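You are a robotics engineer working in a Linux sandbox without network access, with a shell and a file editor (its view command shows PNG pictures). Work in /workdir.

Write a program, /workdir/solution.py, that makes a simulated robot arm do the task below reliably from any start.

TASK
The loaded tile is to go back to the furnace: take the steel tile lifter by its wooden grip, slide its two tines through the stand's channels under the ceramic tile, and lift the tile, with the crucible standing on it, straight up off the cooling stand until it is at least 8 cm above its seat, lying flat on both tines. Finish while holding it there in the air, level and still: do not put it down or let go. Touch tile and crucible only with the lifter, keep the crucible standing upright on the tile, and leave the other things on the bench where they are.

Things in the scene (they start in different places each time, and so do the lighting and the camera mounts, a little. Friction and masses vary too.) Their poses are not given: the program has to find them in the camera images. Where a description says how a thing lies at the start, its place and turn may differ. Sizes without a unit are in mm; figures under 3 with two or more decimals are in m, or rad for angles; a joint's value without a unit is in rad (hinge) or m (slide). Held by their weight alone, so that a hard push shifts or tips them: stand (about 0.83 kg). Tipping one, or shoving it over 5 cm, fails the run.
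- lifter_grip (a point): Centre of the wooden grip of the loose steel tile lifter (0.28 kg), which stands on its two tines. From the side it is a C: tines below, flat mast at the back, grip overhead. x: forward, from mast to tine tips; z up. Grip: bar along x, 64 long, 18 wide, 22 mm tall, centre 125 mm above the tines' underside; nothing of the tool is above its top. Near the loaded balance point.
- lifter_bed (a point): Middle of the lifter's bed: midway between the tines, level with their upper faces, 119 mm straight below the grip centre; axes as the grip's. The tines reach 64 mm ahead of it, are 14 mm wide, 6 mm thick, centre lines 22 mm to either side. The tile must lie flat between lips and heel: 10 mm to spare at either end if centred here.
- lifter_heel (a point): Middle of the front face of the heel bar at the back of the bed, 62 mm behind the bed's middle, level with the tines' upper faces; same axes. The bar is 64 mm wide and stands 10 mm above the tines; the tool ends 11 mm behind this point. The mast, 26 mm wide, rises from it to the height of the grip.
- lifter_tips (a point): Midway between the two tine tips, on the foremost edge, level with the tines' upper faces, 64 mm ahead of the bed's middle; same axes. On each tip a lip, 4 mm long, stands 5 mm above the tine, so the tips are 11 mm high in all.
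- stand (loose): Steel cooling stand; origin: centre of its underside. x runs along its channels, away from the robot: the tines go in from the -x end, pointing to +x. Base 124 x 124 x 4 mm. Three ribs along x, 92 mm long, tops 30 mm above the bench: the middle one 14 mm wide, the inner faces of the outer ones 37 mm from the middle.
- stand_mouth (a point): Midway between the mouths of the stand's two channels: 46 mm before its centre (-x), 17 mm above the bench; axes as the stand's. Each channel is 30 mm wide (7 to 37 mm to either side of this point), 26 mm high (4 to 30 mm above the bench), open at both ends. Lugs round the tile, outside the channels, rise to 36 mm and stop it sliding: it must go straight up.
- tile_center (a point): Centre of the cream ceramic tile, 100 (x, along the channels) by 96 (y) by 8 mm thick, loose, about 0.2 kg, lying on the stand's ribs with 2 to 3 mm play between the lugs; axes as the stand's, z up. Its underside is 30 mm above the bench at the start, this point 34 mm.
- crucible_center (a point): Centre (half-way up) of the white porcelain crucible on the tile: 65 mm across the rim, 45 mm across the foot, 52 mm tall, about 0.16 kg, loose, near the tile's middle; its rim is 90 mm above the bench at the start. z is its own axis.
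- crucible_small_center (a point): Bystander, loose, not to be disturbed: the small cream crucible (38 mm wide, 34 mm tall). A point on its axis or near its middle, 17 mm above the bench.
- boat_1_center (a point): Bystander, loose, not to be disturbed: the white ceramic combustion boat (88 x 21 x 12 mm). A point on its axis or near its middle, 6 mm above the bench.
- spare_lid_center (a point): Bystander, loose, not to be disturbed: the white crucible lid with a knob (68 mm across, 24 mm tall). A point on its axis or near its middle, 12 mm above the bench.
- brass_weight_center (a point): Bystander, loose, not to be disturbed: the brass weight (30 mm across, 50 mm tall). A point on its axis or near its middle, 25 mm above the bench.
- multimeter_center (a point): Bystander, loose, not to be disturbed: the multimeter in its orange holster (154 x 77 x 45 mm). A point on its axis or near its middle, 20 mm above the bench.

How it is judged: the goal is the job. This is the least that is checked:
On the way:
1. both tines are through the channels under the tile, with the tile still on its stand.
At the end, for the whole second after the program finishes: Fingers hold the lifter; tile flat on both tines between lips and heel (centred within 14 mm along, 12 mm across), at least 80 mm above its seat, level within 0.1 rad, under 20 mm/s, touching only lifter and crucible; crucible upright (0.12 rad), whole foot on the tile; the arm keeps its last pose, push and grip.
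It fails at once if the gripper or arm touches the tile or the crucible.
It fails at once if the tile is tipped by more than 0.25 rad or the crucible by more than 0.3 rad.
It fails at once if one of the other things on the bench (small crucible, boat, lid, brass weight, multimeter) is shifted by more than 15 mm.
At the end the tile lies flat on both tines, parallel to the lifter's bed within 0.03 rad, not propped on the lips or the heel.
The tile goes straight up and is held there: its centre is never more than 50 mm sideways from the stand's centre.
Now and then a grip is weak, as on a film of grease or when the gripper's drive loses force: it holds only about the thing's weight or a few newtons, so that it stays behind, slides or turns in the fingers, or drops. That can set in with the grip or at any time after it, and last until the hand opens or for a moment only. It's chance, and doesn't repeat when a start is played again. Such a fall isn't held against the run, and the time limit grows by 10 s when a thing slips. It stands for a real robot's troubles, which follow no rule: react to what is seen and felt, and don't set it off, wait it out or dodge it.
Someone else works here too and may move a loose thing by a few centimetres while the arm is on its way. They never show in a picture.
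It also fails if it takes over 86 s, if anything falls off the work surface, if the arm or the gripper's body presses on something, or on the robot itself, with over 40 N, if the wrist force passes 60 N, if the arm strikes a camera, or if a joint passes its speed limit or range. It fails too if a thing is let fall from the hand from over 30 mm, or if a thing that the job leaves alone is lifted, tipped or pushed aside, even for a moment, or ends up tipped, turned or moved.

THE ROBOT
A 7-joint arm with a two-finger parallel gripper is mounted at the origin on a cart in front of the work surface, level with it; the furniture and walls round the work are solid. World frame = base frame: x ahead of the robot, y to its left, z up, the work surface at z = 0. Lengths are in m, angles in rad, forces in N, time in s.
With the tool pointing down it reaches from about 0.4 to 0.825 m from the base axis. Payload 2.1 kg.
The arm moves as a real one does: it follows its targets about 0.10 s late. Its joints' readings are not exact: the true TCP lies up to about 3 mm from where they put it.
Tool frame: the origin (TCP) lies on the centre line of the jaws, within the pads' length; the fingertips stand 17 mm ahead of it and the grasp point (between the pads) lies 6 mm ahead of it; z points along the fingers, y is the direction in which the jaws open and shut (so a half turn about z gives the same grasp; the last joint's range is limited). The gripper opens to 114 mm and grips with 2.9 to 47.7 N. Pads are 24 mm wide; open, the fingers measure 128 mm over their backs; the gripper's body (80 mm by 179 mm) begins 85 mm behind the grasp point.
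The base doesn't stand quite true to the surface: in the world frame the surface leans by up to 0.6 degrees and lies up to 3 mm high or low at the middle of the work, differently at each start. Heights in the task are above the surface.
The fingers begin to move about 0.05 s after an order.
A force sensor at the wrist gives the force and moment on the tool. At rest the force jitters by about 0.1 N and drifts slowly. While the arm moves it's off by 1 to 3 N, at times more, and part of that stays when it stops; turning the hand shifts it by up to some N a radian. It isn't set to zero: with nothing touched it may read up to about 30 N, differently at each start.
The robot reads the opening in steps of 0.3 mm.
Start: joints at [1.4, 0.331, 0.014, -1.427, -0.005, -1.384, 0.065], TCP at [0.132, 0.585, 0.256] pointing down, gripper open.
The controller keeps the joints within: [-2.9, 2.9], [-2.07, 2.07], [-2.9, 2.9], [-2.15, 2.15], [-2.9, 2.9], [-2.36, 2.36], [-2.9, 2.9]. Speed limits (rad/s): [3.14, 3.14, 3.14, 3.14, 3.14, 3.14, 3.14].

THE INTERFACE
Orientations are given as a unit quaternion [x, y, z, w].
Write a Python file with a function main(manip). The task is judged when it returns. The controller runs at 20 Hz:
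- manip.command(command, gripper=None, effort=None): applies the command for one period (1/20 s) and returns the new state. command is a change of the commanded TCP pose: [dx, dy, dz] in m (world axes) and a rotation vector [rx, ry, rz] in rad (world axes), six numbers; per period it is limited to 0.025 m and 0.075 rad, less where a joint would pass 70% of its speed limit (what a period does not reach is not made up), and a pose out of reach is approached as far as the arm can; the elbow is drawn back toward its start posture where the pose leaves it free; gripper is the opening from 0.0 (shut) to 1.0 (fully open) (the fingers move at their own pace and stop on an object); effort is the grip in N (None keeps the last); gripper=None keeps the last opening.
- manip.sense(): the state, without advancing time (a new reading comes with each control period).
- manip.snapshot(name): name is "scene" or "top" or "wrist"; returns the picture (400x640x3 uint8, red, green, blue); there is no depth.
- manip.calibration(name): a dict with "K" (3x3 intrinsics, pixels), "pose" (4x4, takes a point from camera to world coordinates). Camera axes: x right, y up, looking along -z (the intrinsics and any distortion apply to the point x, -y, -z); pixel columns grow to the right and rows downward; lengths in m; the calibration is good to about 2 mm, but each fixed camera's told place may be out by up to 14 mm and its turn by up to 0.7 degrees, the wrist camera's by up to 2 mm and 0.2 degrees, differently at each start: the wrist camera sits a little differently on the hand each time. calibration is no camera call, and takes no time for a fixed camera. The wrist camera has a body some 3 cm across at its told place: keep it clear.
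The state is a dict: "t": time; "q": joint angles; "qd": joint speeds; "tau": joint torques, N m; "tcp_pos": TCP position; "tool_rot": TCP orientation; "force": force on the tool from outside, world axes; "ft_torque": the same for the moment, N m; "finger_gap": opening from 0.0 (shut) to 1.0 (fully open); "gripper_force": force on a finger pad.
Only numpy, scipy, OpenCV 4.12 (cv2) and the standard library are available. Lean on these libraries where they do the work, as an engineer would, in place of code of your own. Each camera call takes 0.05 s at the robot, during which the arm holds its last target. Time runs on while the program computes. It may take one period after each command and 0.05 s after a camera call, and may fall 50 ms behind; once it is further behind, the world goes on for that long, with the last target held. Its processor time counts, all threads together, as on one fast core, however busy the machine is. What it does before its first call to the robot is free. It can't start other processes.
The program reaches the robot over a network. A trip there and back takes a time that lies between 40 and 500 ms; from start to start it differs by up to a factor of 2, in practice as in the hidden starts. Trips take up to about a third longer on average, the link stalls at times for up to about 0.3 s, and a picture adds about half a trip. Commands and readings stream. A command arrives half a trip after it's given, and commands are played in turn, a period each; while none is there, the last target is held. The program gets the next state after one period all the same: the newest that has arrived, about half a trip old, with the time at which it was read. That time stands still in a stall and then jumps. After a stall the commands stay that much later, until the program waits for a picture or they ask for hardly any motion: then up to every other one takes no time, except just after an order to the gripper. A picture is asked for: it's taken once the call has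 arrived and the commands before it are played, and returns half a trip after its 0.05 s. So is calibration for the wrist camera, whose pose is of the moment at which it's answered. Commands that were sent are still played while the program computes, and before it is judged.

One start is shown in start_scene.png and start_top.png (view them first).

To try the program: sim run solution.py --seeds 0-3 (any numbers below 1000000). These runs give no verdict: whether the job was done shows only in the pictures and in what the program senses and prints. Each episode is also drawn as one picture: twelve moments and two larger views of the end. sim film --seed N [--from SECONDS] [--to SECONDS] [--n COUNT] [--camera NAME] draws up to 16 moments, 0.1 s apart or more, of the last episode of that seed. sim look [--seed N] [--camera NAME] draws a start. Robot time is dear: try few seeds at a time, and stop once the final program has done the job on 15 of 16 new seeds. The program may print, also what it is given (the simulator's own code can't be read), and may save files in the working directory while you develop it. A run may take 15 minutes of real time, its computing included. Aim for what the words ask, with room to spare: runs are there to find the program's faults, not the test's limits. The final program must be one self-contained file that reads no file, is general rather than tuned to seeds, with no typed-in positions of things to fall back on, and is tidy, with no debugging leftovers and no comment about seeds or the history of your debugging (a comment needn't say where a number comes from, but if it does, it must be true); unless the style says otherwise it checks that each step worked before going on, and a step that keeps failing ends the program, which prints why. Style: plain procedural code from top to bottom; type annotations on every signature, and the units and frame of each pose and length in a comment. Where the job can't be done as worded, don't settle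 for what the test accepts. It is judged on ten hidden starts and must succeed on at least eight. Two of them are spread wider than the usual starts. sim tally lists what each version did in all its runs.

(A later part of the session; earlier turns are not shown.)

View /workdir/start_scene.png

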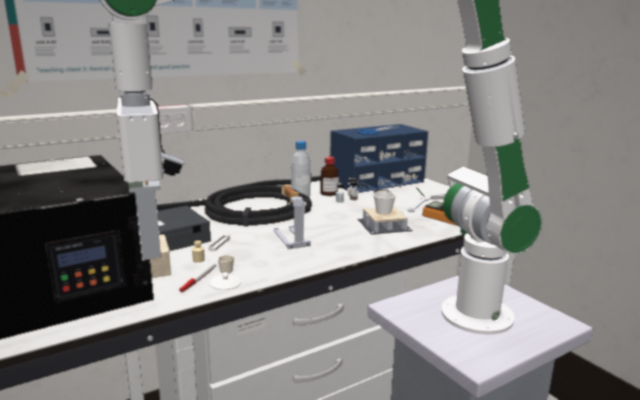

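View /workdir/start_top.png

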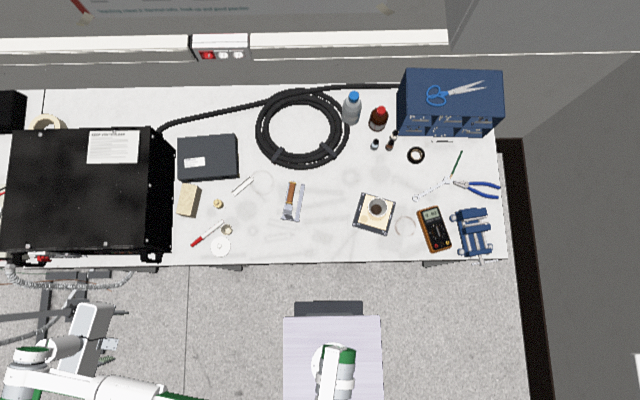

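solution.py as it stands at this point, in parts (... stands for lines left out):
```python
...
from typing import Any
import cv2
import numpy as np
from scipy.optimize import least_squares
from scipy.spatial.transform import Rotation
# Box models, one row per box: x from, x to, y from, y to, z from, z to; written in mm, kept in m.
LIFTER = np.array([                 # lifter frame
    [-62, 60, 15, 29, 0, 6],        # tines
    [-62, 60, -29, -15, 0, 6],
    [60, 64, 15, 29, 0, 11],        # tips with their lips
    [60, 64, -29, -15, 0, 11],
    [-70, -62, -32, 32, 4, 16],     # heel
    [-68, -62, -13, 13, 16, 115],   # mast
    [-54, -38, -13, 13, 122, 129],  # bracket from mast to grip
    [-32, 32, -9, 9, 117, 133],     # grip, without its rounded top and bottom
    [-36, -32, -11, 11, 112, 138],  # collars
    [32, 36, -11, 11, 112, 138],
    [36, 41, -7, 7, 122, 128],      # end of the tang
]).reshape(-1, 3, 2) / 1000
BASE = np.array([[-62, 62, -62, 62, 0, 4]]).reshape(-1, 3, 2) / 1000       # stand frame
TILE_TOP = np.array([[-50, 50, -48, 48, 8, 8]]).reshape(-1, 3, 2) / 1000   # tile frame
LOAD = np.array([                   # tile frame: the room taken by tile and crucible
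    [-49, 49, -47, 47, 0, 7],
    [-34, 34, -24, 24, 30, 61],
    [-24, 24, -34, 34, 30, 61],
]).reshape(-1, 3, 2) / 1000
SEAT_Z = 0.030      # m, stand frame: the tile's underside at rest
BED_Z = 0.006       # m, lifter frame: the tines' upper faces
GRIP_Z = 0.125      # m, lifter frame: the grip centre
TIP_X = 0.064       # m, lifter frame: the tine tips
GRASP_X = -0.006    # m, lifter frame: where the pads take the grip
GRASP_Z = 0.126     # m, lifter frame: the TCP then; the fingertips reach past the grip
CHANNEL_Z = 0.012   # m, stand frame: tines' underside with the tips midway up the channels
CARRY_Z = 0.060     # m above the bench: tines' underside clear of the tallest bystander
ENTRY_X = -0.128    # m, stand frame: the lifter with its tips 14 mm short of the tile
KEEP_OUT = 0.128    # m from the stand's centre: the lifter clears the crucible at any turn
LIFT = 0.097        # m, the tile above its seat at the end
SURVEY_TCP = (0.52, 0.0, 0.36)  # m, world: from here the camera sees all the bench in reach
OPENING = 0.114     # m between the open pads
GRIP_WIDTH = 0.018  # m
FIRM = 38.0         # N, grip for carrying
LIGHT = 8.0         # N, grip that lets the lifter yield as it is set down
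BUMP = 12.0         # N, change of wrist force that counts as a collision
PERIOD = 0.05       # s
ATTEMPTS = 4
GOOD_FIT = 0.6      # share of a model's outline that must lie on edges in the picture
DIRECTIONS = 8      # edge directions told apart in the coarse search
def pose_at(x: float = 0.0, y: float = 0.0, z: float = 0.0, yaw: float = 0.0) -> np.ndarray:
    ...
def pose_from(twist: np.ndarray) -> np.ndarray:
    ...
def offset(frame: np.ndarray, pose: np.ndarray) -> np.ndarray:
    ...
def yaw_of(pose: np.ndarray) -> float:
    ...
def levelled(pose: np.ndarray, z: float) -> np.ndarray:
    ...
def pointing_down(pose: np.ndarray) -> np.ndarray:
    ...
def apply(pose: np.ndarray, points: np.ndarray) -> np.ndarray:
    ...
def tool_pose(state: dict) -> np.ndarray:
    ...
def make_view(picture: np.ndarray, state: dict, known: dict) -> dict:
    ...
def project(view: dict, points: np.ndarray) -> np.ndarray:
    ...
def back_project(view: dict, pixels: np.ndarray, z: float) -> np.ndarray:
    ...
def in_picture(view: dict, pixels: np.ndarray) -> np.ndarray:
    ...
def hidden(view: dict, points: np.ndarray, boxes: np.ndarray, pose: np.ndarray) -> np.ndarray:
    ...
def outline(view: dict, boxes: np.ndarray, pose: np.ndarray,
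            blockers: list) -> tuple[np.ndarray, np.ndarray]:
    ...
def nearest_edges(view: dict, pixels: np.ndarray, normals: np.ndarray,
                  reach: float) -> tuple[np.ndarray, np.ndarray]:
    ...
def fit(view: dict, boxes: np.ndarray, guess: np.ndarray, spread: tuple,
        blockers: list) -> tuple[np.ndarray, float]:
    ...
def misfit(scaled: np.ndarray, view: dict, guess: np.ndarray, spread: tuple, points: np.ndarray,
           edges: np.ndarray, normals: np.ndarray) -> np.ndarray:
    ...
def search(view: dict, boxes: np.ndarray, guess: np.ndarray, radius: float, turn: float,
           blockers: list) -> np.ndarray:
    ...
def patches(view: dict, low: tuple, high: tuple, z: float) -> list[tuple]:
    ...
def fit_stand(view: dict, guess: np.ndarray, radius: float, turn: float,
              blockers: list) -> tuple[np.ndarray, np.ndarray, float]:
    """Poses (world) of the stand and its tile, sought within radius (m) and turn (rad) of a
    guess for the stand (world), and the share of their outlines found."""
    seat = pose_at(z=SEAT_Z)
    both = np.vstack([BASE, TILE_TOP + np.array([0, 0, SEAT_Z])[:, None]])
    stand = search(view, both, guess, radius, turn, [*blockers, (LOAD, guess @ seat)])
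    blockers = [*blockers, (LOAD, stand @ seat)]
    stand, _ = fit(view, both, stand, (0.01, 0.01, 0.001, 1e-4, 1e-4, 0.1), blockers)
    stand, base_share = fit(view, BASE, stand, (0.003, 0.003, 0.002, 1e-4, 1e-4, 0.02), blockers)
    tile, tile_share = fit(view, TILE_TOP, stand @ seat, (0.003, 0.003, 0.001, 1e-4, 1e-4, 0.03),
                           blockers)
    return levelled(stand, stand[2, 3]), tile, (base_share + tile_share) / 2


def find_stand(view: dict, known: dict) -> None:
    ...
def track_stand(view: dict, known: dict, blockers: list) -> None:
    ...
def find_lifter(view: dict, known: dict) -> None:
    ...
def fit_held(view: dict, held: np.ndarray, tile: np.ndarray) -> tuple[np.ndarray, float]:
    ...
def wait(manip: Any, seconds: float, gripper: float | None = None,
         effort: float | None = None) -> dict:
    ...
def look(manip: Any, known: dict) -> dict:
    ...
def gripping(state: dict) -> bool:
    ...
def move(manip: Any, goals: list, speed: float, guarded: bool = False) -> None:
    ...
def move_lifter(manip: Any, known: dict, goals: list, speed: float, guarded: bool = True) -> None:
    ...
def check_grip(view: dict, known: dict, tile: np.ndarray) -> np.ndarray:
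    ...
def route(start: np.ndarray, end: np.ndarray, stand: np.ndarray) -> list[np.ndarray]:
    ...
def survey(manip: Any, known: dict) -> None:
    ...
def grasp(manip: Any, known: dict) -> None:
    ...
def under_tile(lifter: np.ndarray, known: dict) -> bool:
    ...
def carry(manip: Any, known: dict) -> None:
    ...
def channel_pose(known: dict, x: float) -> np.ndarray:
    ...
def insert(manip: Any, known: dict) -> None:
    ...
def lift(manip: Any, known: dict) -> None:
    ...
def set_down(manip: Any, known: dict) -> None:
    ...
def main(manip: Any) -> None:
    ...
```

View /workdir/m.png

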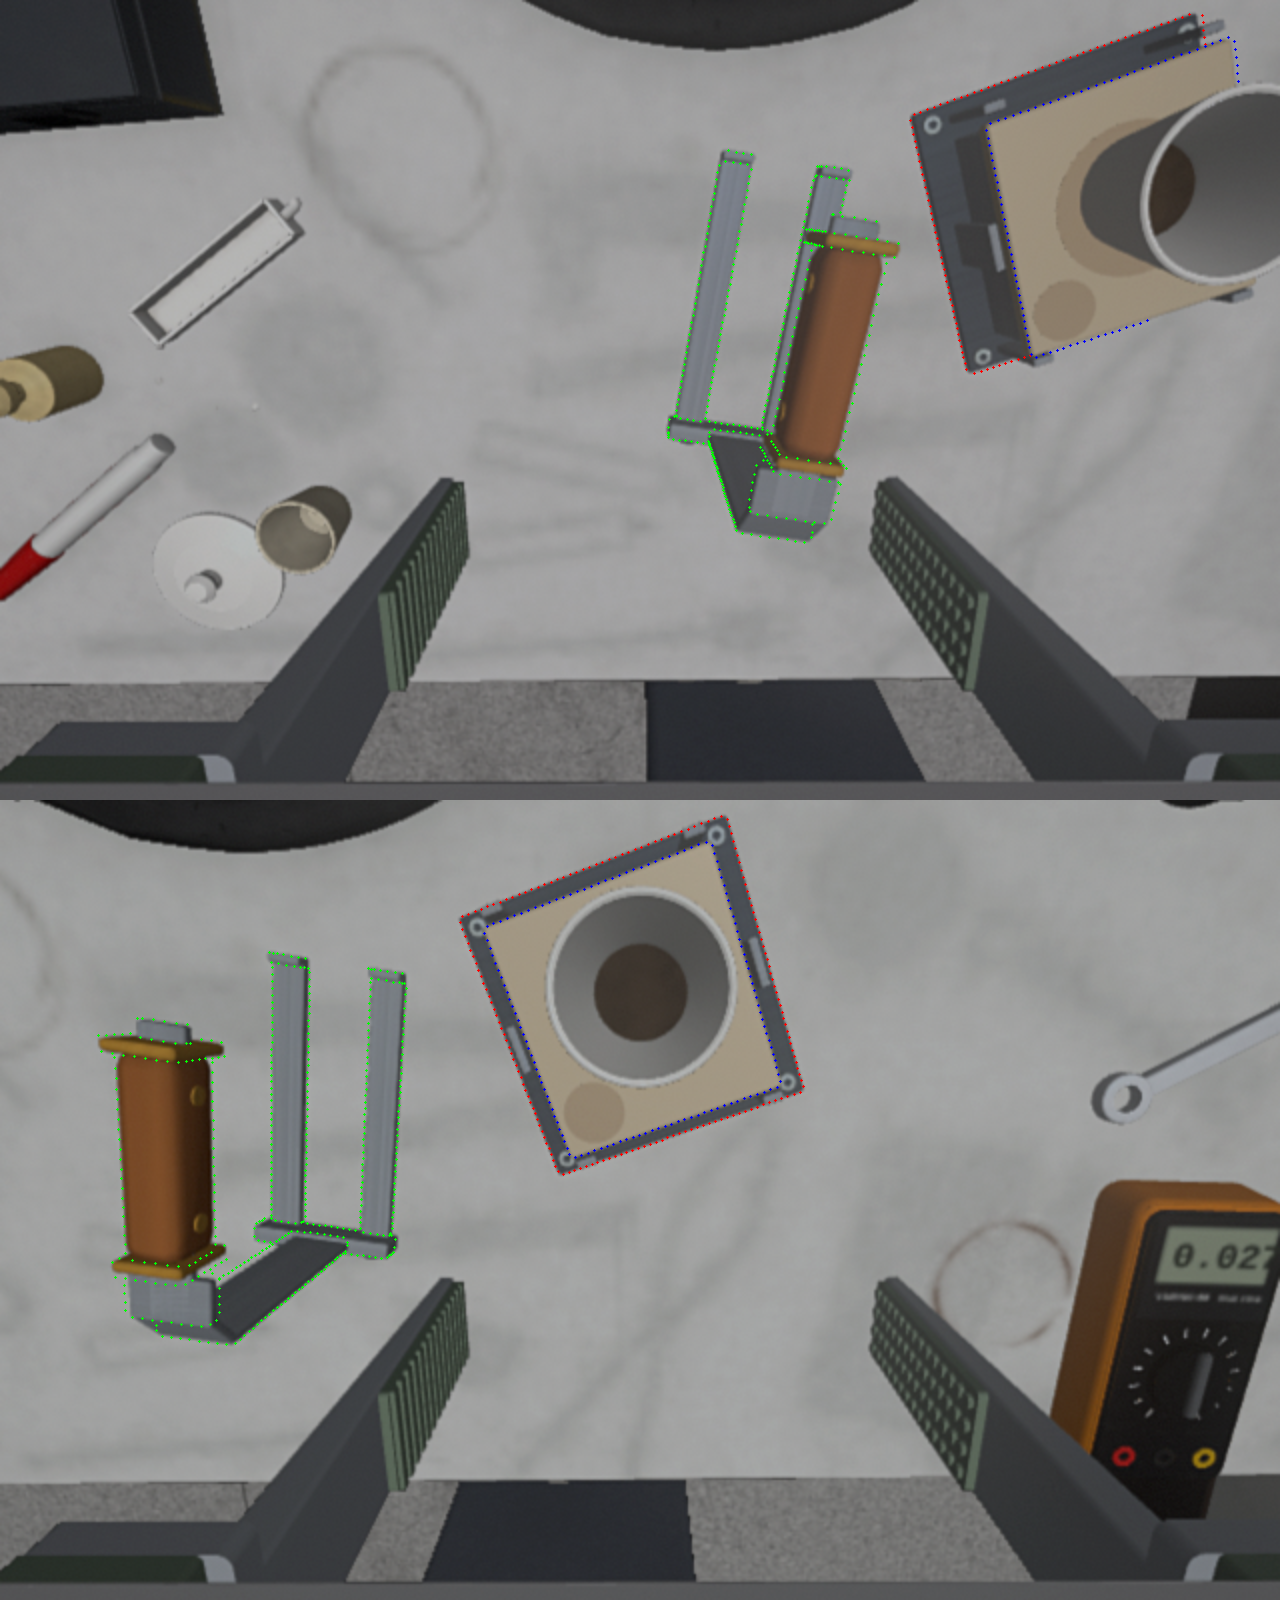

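```bash
cd /workdir; sed -i 's/\[-68, -62, -13, 13, 16, 115\]/[-68, -64, -13, 13, 16, 115]/; s/\[-54, -38, -13, 13, 122, 129\]/[-54, -38, -13, 13, 125, 129]/; s/BASE, stand, (0.003, 0.003, 0.002/BASE, stand, (0.003, 0.003, 0.003/' solution.py
cat > wrap.txt <<'E'

import pickle as _pk, time as _tm
np.set_printoptions(precision=1,suppress=True,linewidth=200)
_LOG=[]; _mv=make_view; _fit=fit; _main=main; _cg=check_grip; _ts=track_stand; _fl=find_lifter
def make_view(p,s,k):
    v=_mv(p,s,k); _LOG.append(dict(pic=p,state=s,known=dict(k),fits=[]))
    if VERB: print(f"#{len(_LOG)-1} t={s['t']:.1f} {k['phase']} tcp",s['tcp_pos']*1000,'F',s['force'],'M',s['ft_torque']*1000,f"gap {s['finger_gap']*114:.1f} gf {s['gripper_force']:.1f} q4 {s['q'][3]:.2f}")
    return v
def fit(v,b,g,sp,bl):
    r=_fit(v,b,g,sp,bl); _LOG[-1]['fits'].append((b,r[0],r[1],bl)); return r
def check_grip(v,k,t):
    h,sh=fit_held(v,k['held'],t)
    if VERB: print('    slip',offset(k['held'],h)*1000,round(sh,2),'in stand',offset(k['stand'],v['tool']@h)*1000)
    return _cg(v,k,t)
def track_stand(v,k,b):
    _ts(v,k,b)
    if VERB: print('    stand',offset(np.eye(4),k['stand'])[[0,1,2,5]]*1000,'tile',offset(k['stand'],k['tile'])[[0,1,2,5]]*1000,[round(f[2],2) for f in _LOG[-1]['fits'][-2:]])
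def find_lifter(v,k):
    _fl(v,k)
    if VERB: print('    lifter',offset(np.eye(4),k['lifter'])*1000,[round(f[2],2) for f in _LOG[-1]['fits']],'stand',offset(np.eye(4),k['stand'])[[0,1,2,5]]*1000)
def main(m):
    try: _main(m)
    finally:
        f=_LOG[-1]['fits']
        if len(f)>1: print('end tile in lifter',offset(f[-2][1],f[-1][1])*1000,round(f[-1][2],2))
        n='d/r%d.pkl'%(_tm.time()*10%1e6); _pk.dump(_LOG,open(n,'wb')); print(n)
E
cat > dev.sh <<'E'
(cat solution.py; echo "VERB=${2:-1}"; cat wrap.txt; cat ${3:-/dev/null}) > dev.py; sim run dev.py --seeds $1
E
cat > show.py <<'E'
import sys,pickle,cv2,numpy as np,solution as S
L=pickle.load(open(sys.argv[1],'rb')); idx=[int(a) for a in sys.argv[2:]] or range(len(L)); out=[]
for i in idx:
    e=L[i]; v=S.make_view(e['pic'],e['state'],e['known'])
    o=cv2.resize(np.clip(v['image'][:,120:520,::-1],0,255).astype('uint8'),None,fx=1.5,fy=1.5) if len(idx)>2 else cv2.resize(np.clip(v['image'][:,:,::-1],0,255).astype('uint8'),None,fx=2,fy=2)
    for b,pose,sh,bl in e['fits']:
        if len(b)==2 or sh<.5 and len(e['fits'])>2: continue
        p,n=S.outline(v,b,pose,bl)
        for q in S.project(v,S.apply(pose,p)):
            q=(q-[120,0]+.5)*1.5-.5 if len(idx)>2 else (q+.5)*2-.5
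            cv2.circle(o,tuple(np.rint(q).astype(int)),1,(0,255,0) if len(b)>2 else (0,0,255),-1)
    cv2.putText(o,str(i),(5,25),0,.8,(0,255,255),2); out.append(o)
c=3 if len(idx)>2 else 1
while len(out)%c: out.append(out[0]*0)
cv2.imwrite('m.png',np.vstack([np.hstack(out[i:i+c]) for i in range(0,len(out),c)]))
E
sh dev.sh 0
```

```text
seed 0: ran (41.14 s, 2.27 s of it while the program computed)
  peaks (forces smoothed over 0.04 s; joint_speed as a share of its limit): {'wrist_N': 6.96, 'joint_speed': 0.26}
  printed:
    #0 t=3.7 free tcp [524.4   1.9 365.3] F [ 10.6   0.2 -13.3] M [-101.  -324.5  -98. ] gap 114.0 gf 0.0 q4 -1.36
        lifter [558.7  -1.4   3.5   3.3   8.3 593.8] [0.99, 1.0, 1.0, 0.96, 0.71] stand [451.9 196.9   2.2  -8.6]
    #1 t=5.8 free tcp [554.3  -5.7 189.1] F [  9.4   4.5 -13.3] M [  27.1 -366.3  -94.7] gap 114.0 gf 0.0 q4 -1.62
        lifter [559.7  -4.4   2.3   3.6  -5.  592.7] [0.87, 0.86, 0.68] stand [451.9 196.9   2.2  -8.6]
    #2 t=7.4 free tcp [554.2  -8.3 127.5] F [  9.2   4.8 -13.4] M [  26.8 -361.5 -100.8] gap 114.0 gf 0.0 q4 -1.71
        lifter [559.4  -4.6   1.7   4.7  -2.8 593.8] [0.88, 0.88, 0.68] stand [451.9 196.9   2.2  -8.6]
    #3 t=9.3 free tcp [554.1  -8.2 128.4] F [  9.2   4.9 -13.5] M [  84.9 -345.3 -101.2] gap 17.8 gf 38.0 q4 -1.71
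    #4 t=10.9 carry tcp [555.   -7.  189.1] F [  9.2   4.5 -13.5] M [  41.1 -346.7  -92.3] gap 0.6 gf 0.0 q4 -1.64
        slip [ 0.2 -1.6 -0.8 -6.4 -0.4 34.2] 0.22 in stand [ 111.8 -201.9   59.6   -7.1   -5.2  637.7]
    attempt 1 failed: the lifter slipped out of the fingers
    #5 t=11.5 carry tcp [554.9  -6.9 188.9] F [  8.9   4.6 -13.8] M [  46.2 -357.9  -94.7] gap 0.6 gf 0.0 q4 -1.64
    #6 t=13.0 free tcp [554.   -7.  188.3] F [  9.5   4.7 -13.3] M [  39.8 -377.1 -100.5] gap 114.0 gf 0.0 q4 -1.64
    #7 t=15.4 free tcp [520.2   0.3 360.2] F [ 10.9  -0.3 -13.2] M [-137.4 -337.7  -97.1] gap 114.0 gf 0.0 q4 -1.42
        lifter [573.    5.4   2.4   2.8  11.2 712.8] [1.0, 1.0, 1.0, 0.93, 0.96, 0.72] stand [451.1 196.3   2.1  -9.1]
    #8 t=17.6 free tcp [569.7   0.9 188.4] F [  8.4   5.3 -13.9] M [  49.2 -347.6 -101.2] gap 114.0 gf 0.0 q4 -1.61
        lifter [576.5   3.5   4.8   1.2   1.  708.9] [0.82, 0.84, 0.69] stand [451.1 196.3   2.1  -9.1]
    #9 t=19.3 free tcp [572.3  -0.2 131. ] F [  8.7   5.5 -13.4] M [  66.4 -350.4  -99. ] gap 114.0 gf 0.0 q4 -1.68
        lifter [575.3   2.6   2.1   5.2  -4.5 710.7] [0.84, 0.89, 0.69] stand [451.1 196.3   2.1  -9.1]
    #10 t=20.4 free tcp [570.4  -2.4 128. ] F [  8.7   5.5 -13.1] M [  73.1 -353.6 -103.2] gap 114.0 gf 0.0 q4 -1.68
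        lifter [575.2   2.4   2.1   4.1  -2.2 710.7] [0.85, 0.86, 0.67] stand [451.1 196.3   2.1  -9.1]
    #11 t=22.4 free tcp [569.9  -1.9 127.7] F [  8.8   6.4 -12.1] M [ 180.5 -345.7 -106.1] gap 17.8 gf 38.0 q4 -1.68
    #12 t=24.0 carry tcp [570.2  -0.9 187.9] F [  8.5   5.3 -16.3] M [ 100.1 -381.5  -93.6] gap 17.8 gf 38.0 q4 -1.61
        slip [ 0.6 -0.   0.3  1.  -3.5  2.9] 0.81 in stand [ 126.9 -192.5   60.6    1.9   -3.8  723.3]
    #13 t=28.8 carry tcp [316.7 199.  187.7] F [ 11.1   0.2 -16. ] M [-121.5 -405.4  -99.4] gap 17.8 gf 38.0 q4 -2.06
        slip [ 0.4 -0.2 -0.9  0.8 -3.5  4. ] 0.79 in stand [-127.7    0.1   59.1    0.6   -3.6    5.3]
        stand [454.1 196.9   4.6 -10.3] tile [ 1.3  0.3 29.  -2.1] [1.0, 1.0]
    #14 t=30.8 insert tcp [321.  198.7 141.8] F [ 10.9   0.2 -15.8] M [-110.  -411.9  -98. ] gap 17.8 gf 38.0 q4 -2.11
        slip [-0.1 -0.2 -0.7  0.5 -1.4  3.3] 0.8 in stand [-127.    -1.1   11.    -0.1   -0.6    2. ]
        stand [453.7 196.6   4.1 -10.1] tile [ 1.3  0.2 29.2 -3. ] [0.93, 1.0]
    #15 t=33.0 insert tcp [379.3 198.7 142. ] F [ 10.4  -0.  -15.8] M [-121.9 -382.3  -90.4] gap 17.8 gf 38.0 q4 -1.99
        slip [-2.1  0.2 -1.1  5.9 12.6 14.4] 0.79 in stand [-70.1   0.5  11.3   6.7  11.7  13.7]
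        stand [454.1 195.8   4.4 -13.2] tile [ 0.8  0.3 28.9  2.1] [0.93, 0.94]
    #16 t=35.4 insert tcp [448.3 198.1 141.9] F [ 10.5  -0.2 -16.3] M [-132.9 -390.4  -96.9] gap 17.8 gf 38.0 q4 -1.85
        slip [-0.  -0.9 -1.  -3.1 -2.7 16.5] 0.71 in stand [ 0.3  0.2 10.9 -2.6 -2.1 18.3]
        stand [453.6 196.1   4.2 -10.8] tile [ 0.4  0.3 29.2 -1.2] [0.96, 0.99]
    #17 t=37.1 lift tcp [448.5 197.2 157.7] F [ 11.1  -0.1 -20.2] M [-105.  -425.8 -100.4] gap 17.8 gf 38.0 q4 -1.83
        slip [ 0.1 -0.8 -0.5 -2.6 -2.  15.6] 0.79 in stand [ 1.2 -1.  27.5 -2.9 -2.  13.7]
    #18 t=39.7 lift tcp [448.5 197.9 250.7] F [ 10.9   0.2 -20.2] M [-108.4 -393.   -99.9] gap 17.8 gf 38.0 q4 -1.69
        slip [-0.2 -0.8 -1.  -2.8 -0.7 11.9] 0.78 in stand [  1.   -0.3 120.1  -2.8  -0.8  11.3]
    holding the tile 101 mm above its seat
    end tile in lifter [ -0.1   0.6   9.7   1.7  -1.2 -14.4] 0.95
    d/r225509.pkl
seed 0 drawn, picture: /workdir/pics/film_4_0.png
1 run
```

```bash
cd /workdir; python3 show.py d/r225509.pkl 2 3 4 12 13 14 15 16 18
```

View /workdir/m.png

View /workdir/pics/film_4_0.png

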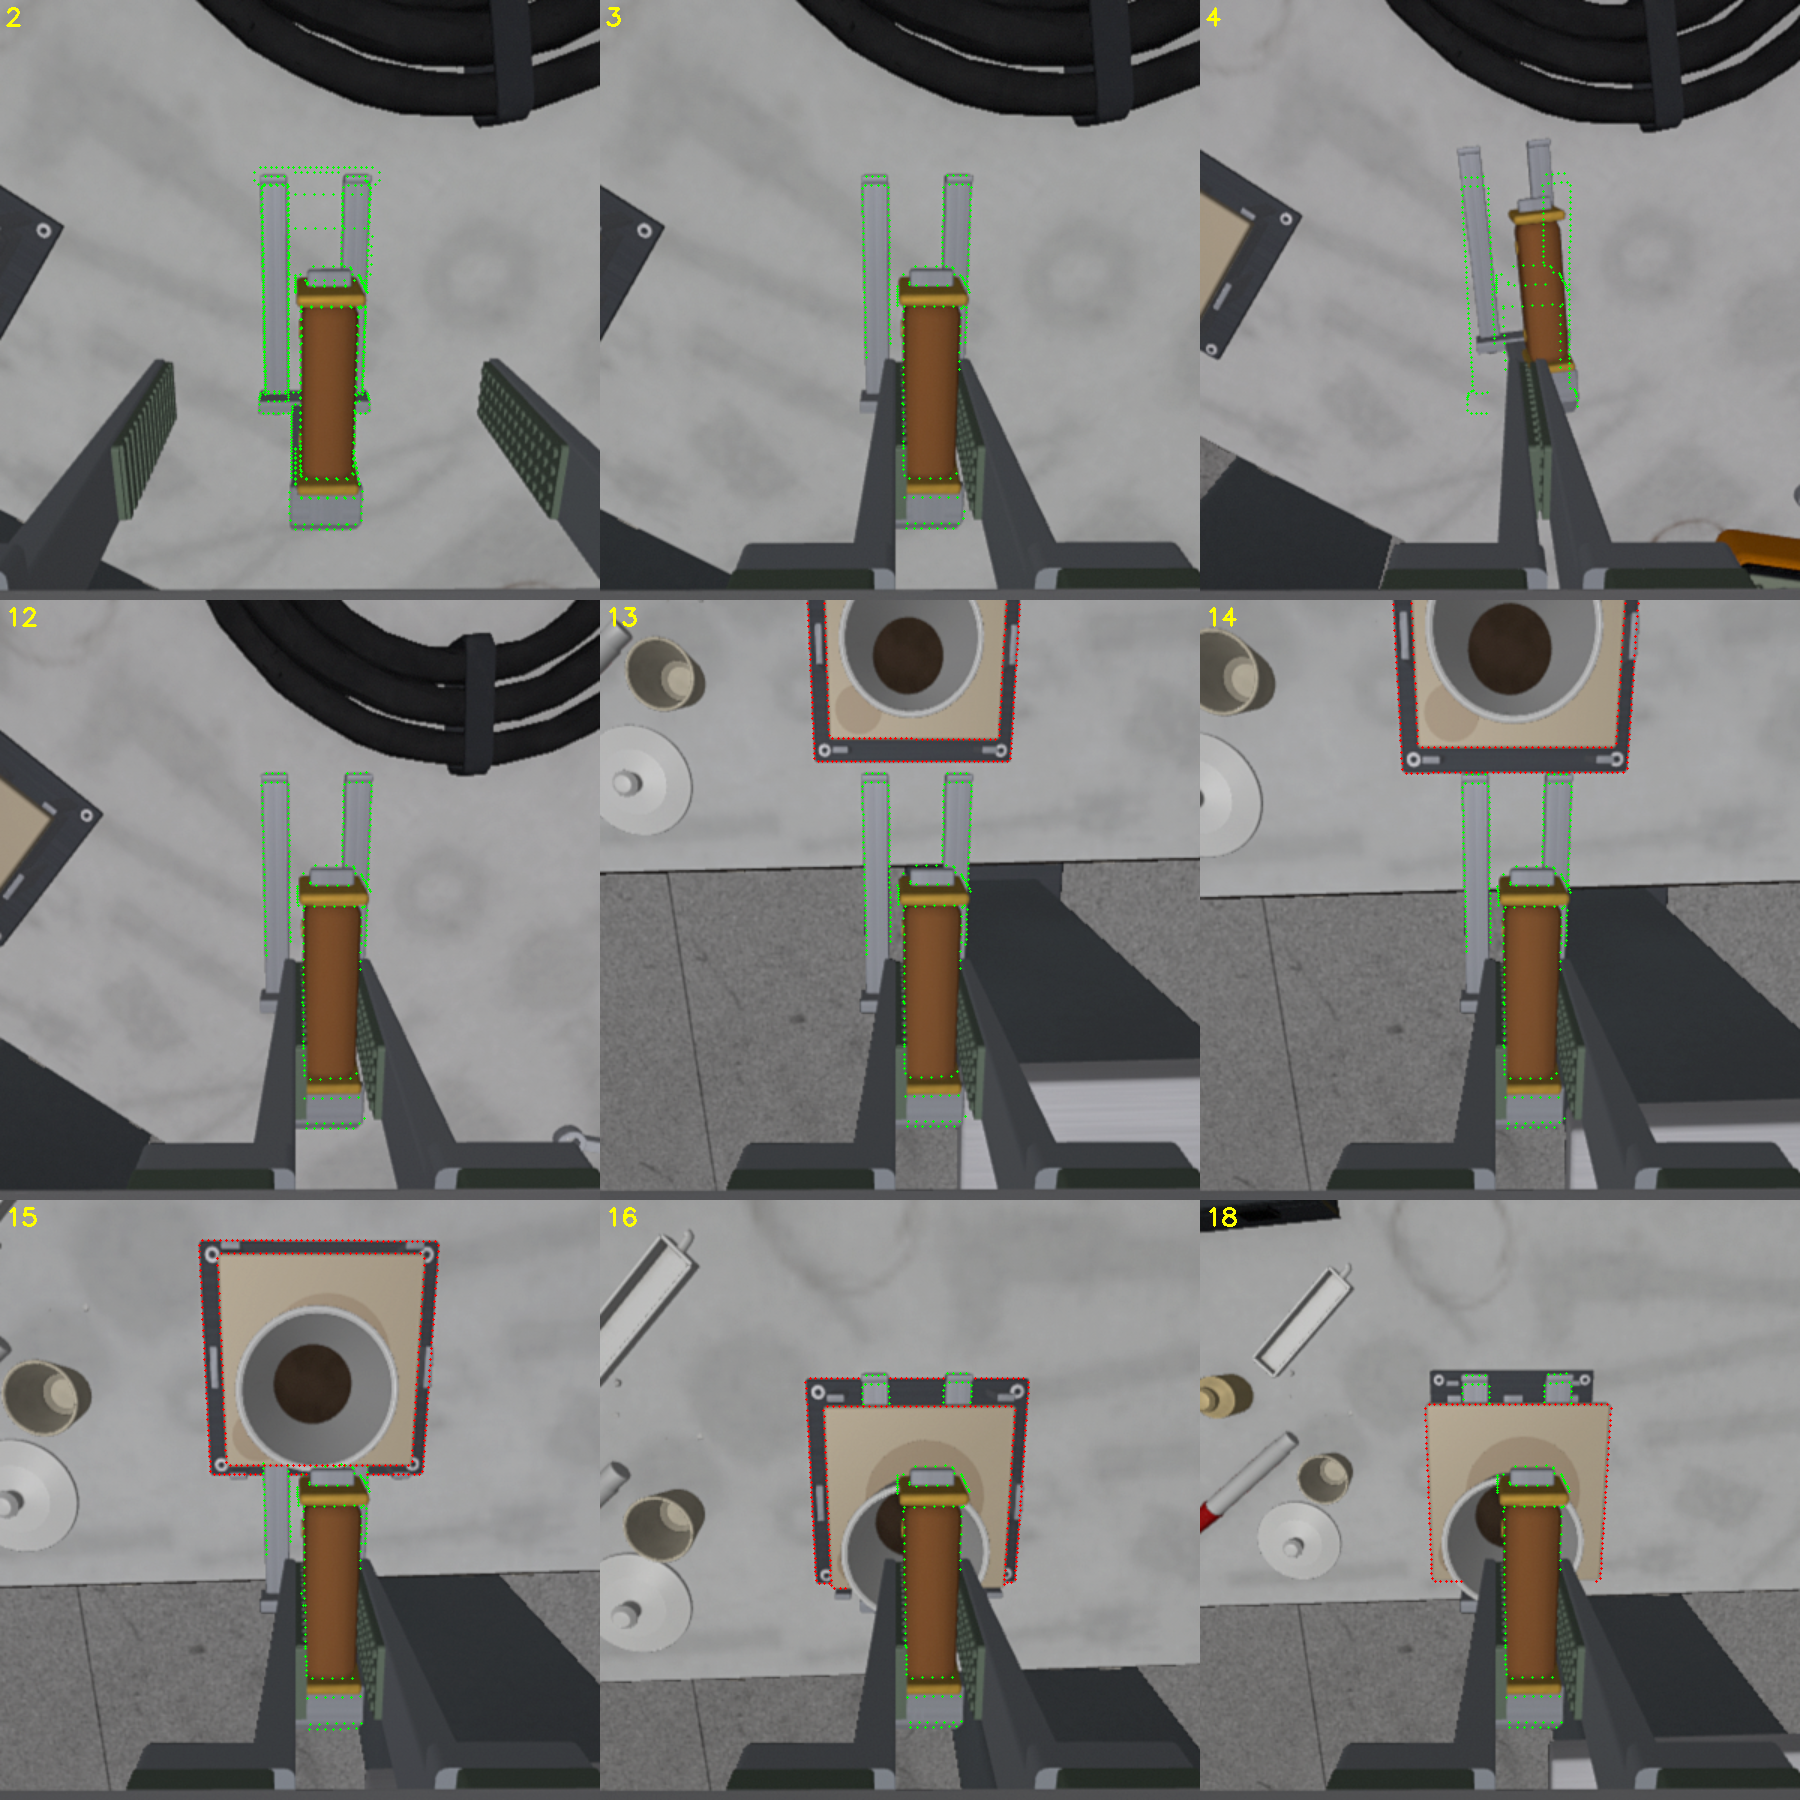

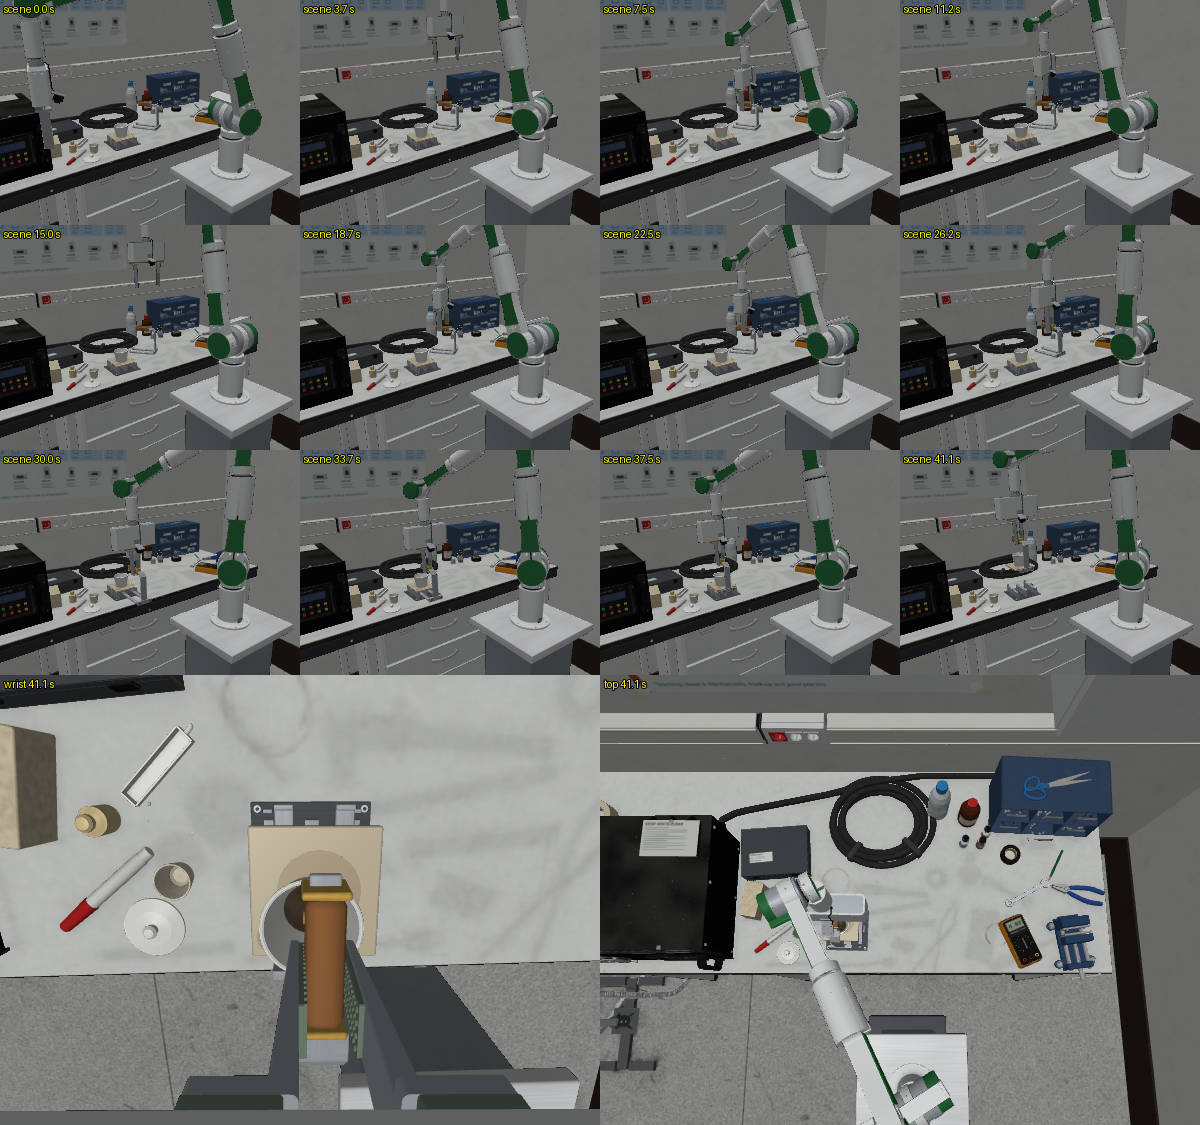

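```bash
cd /workdir; for s in $(seq 100 147); do sim look --seed $s --camera top; done | awk '{print $2}' > looks.txt; python3 -c "
import cv2,numpy as np
I=[cv2.imread(f.strip())[130:280,190:450] for f in open('looks.txt')]
cv2.imwrite('m.png',np.vstack([np.hstack(I[i:i+6]) for i in range(0,48,6)]))"
```

View /workdir/m.png

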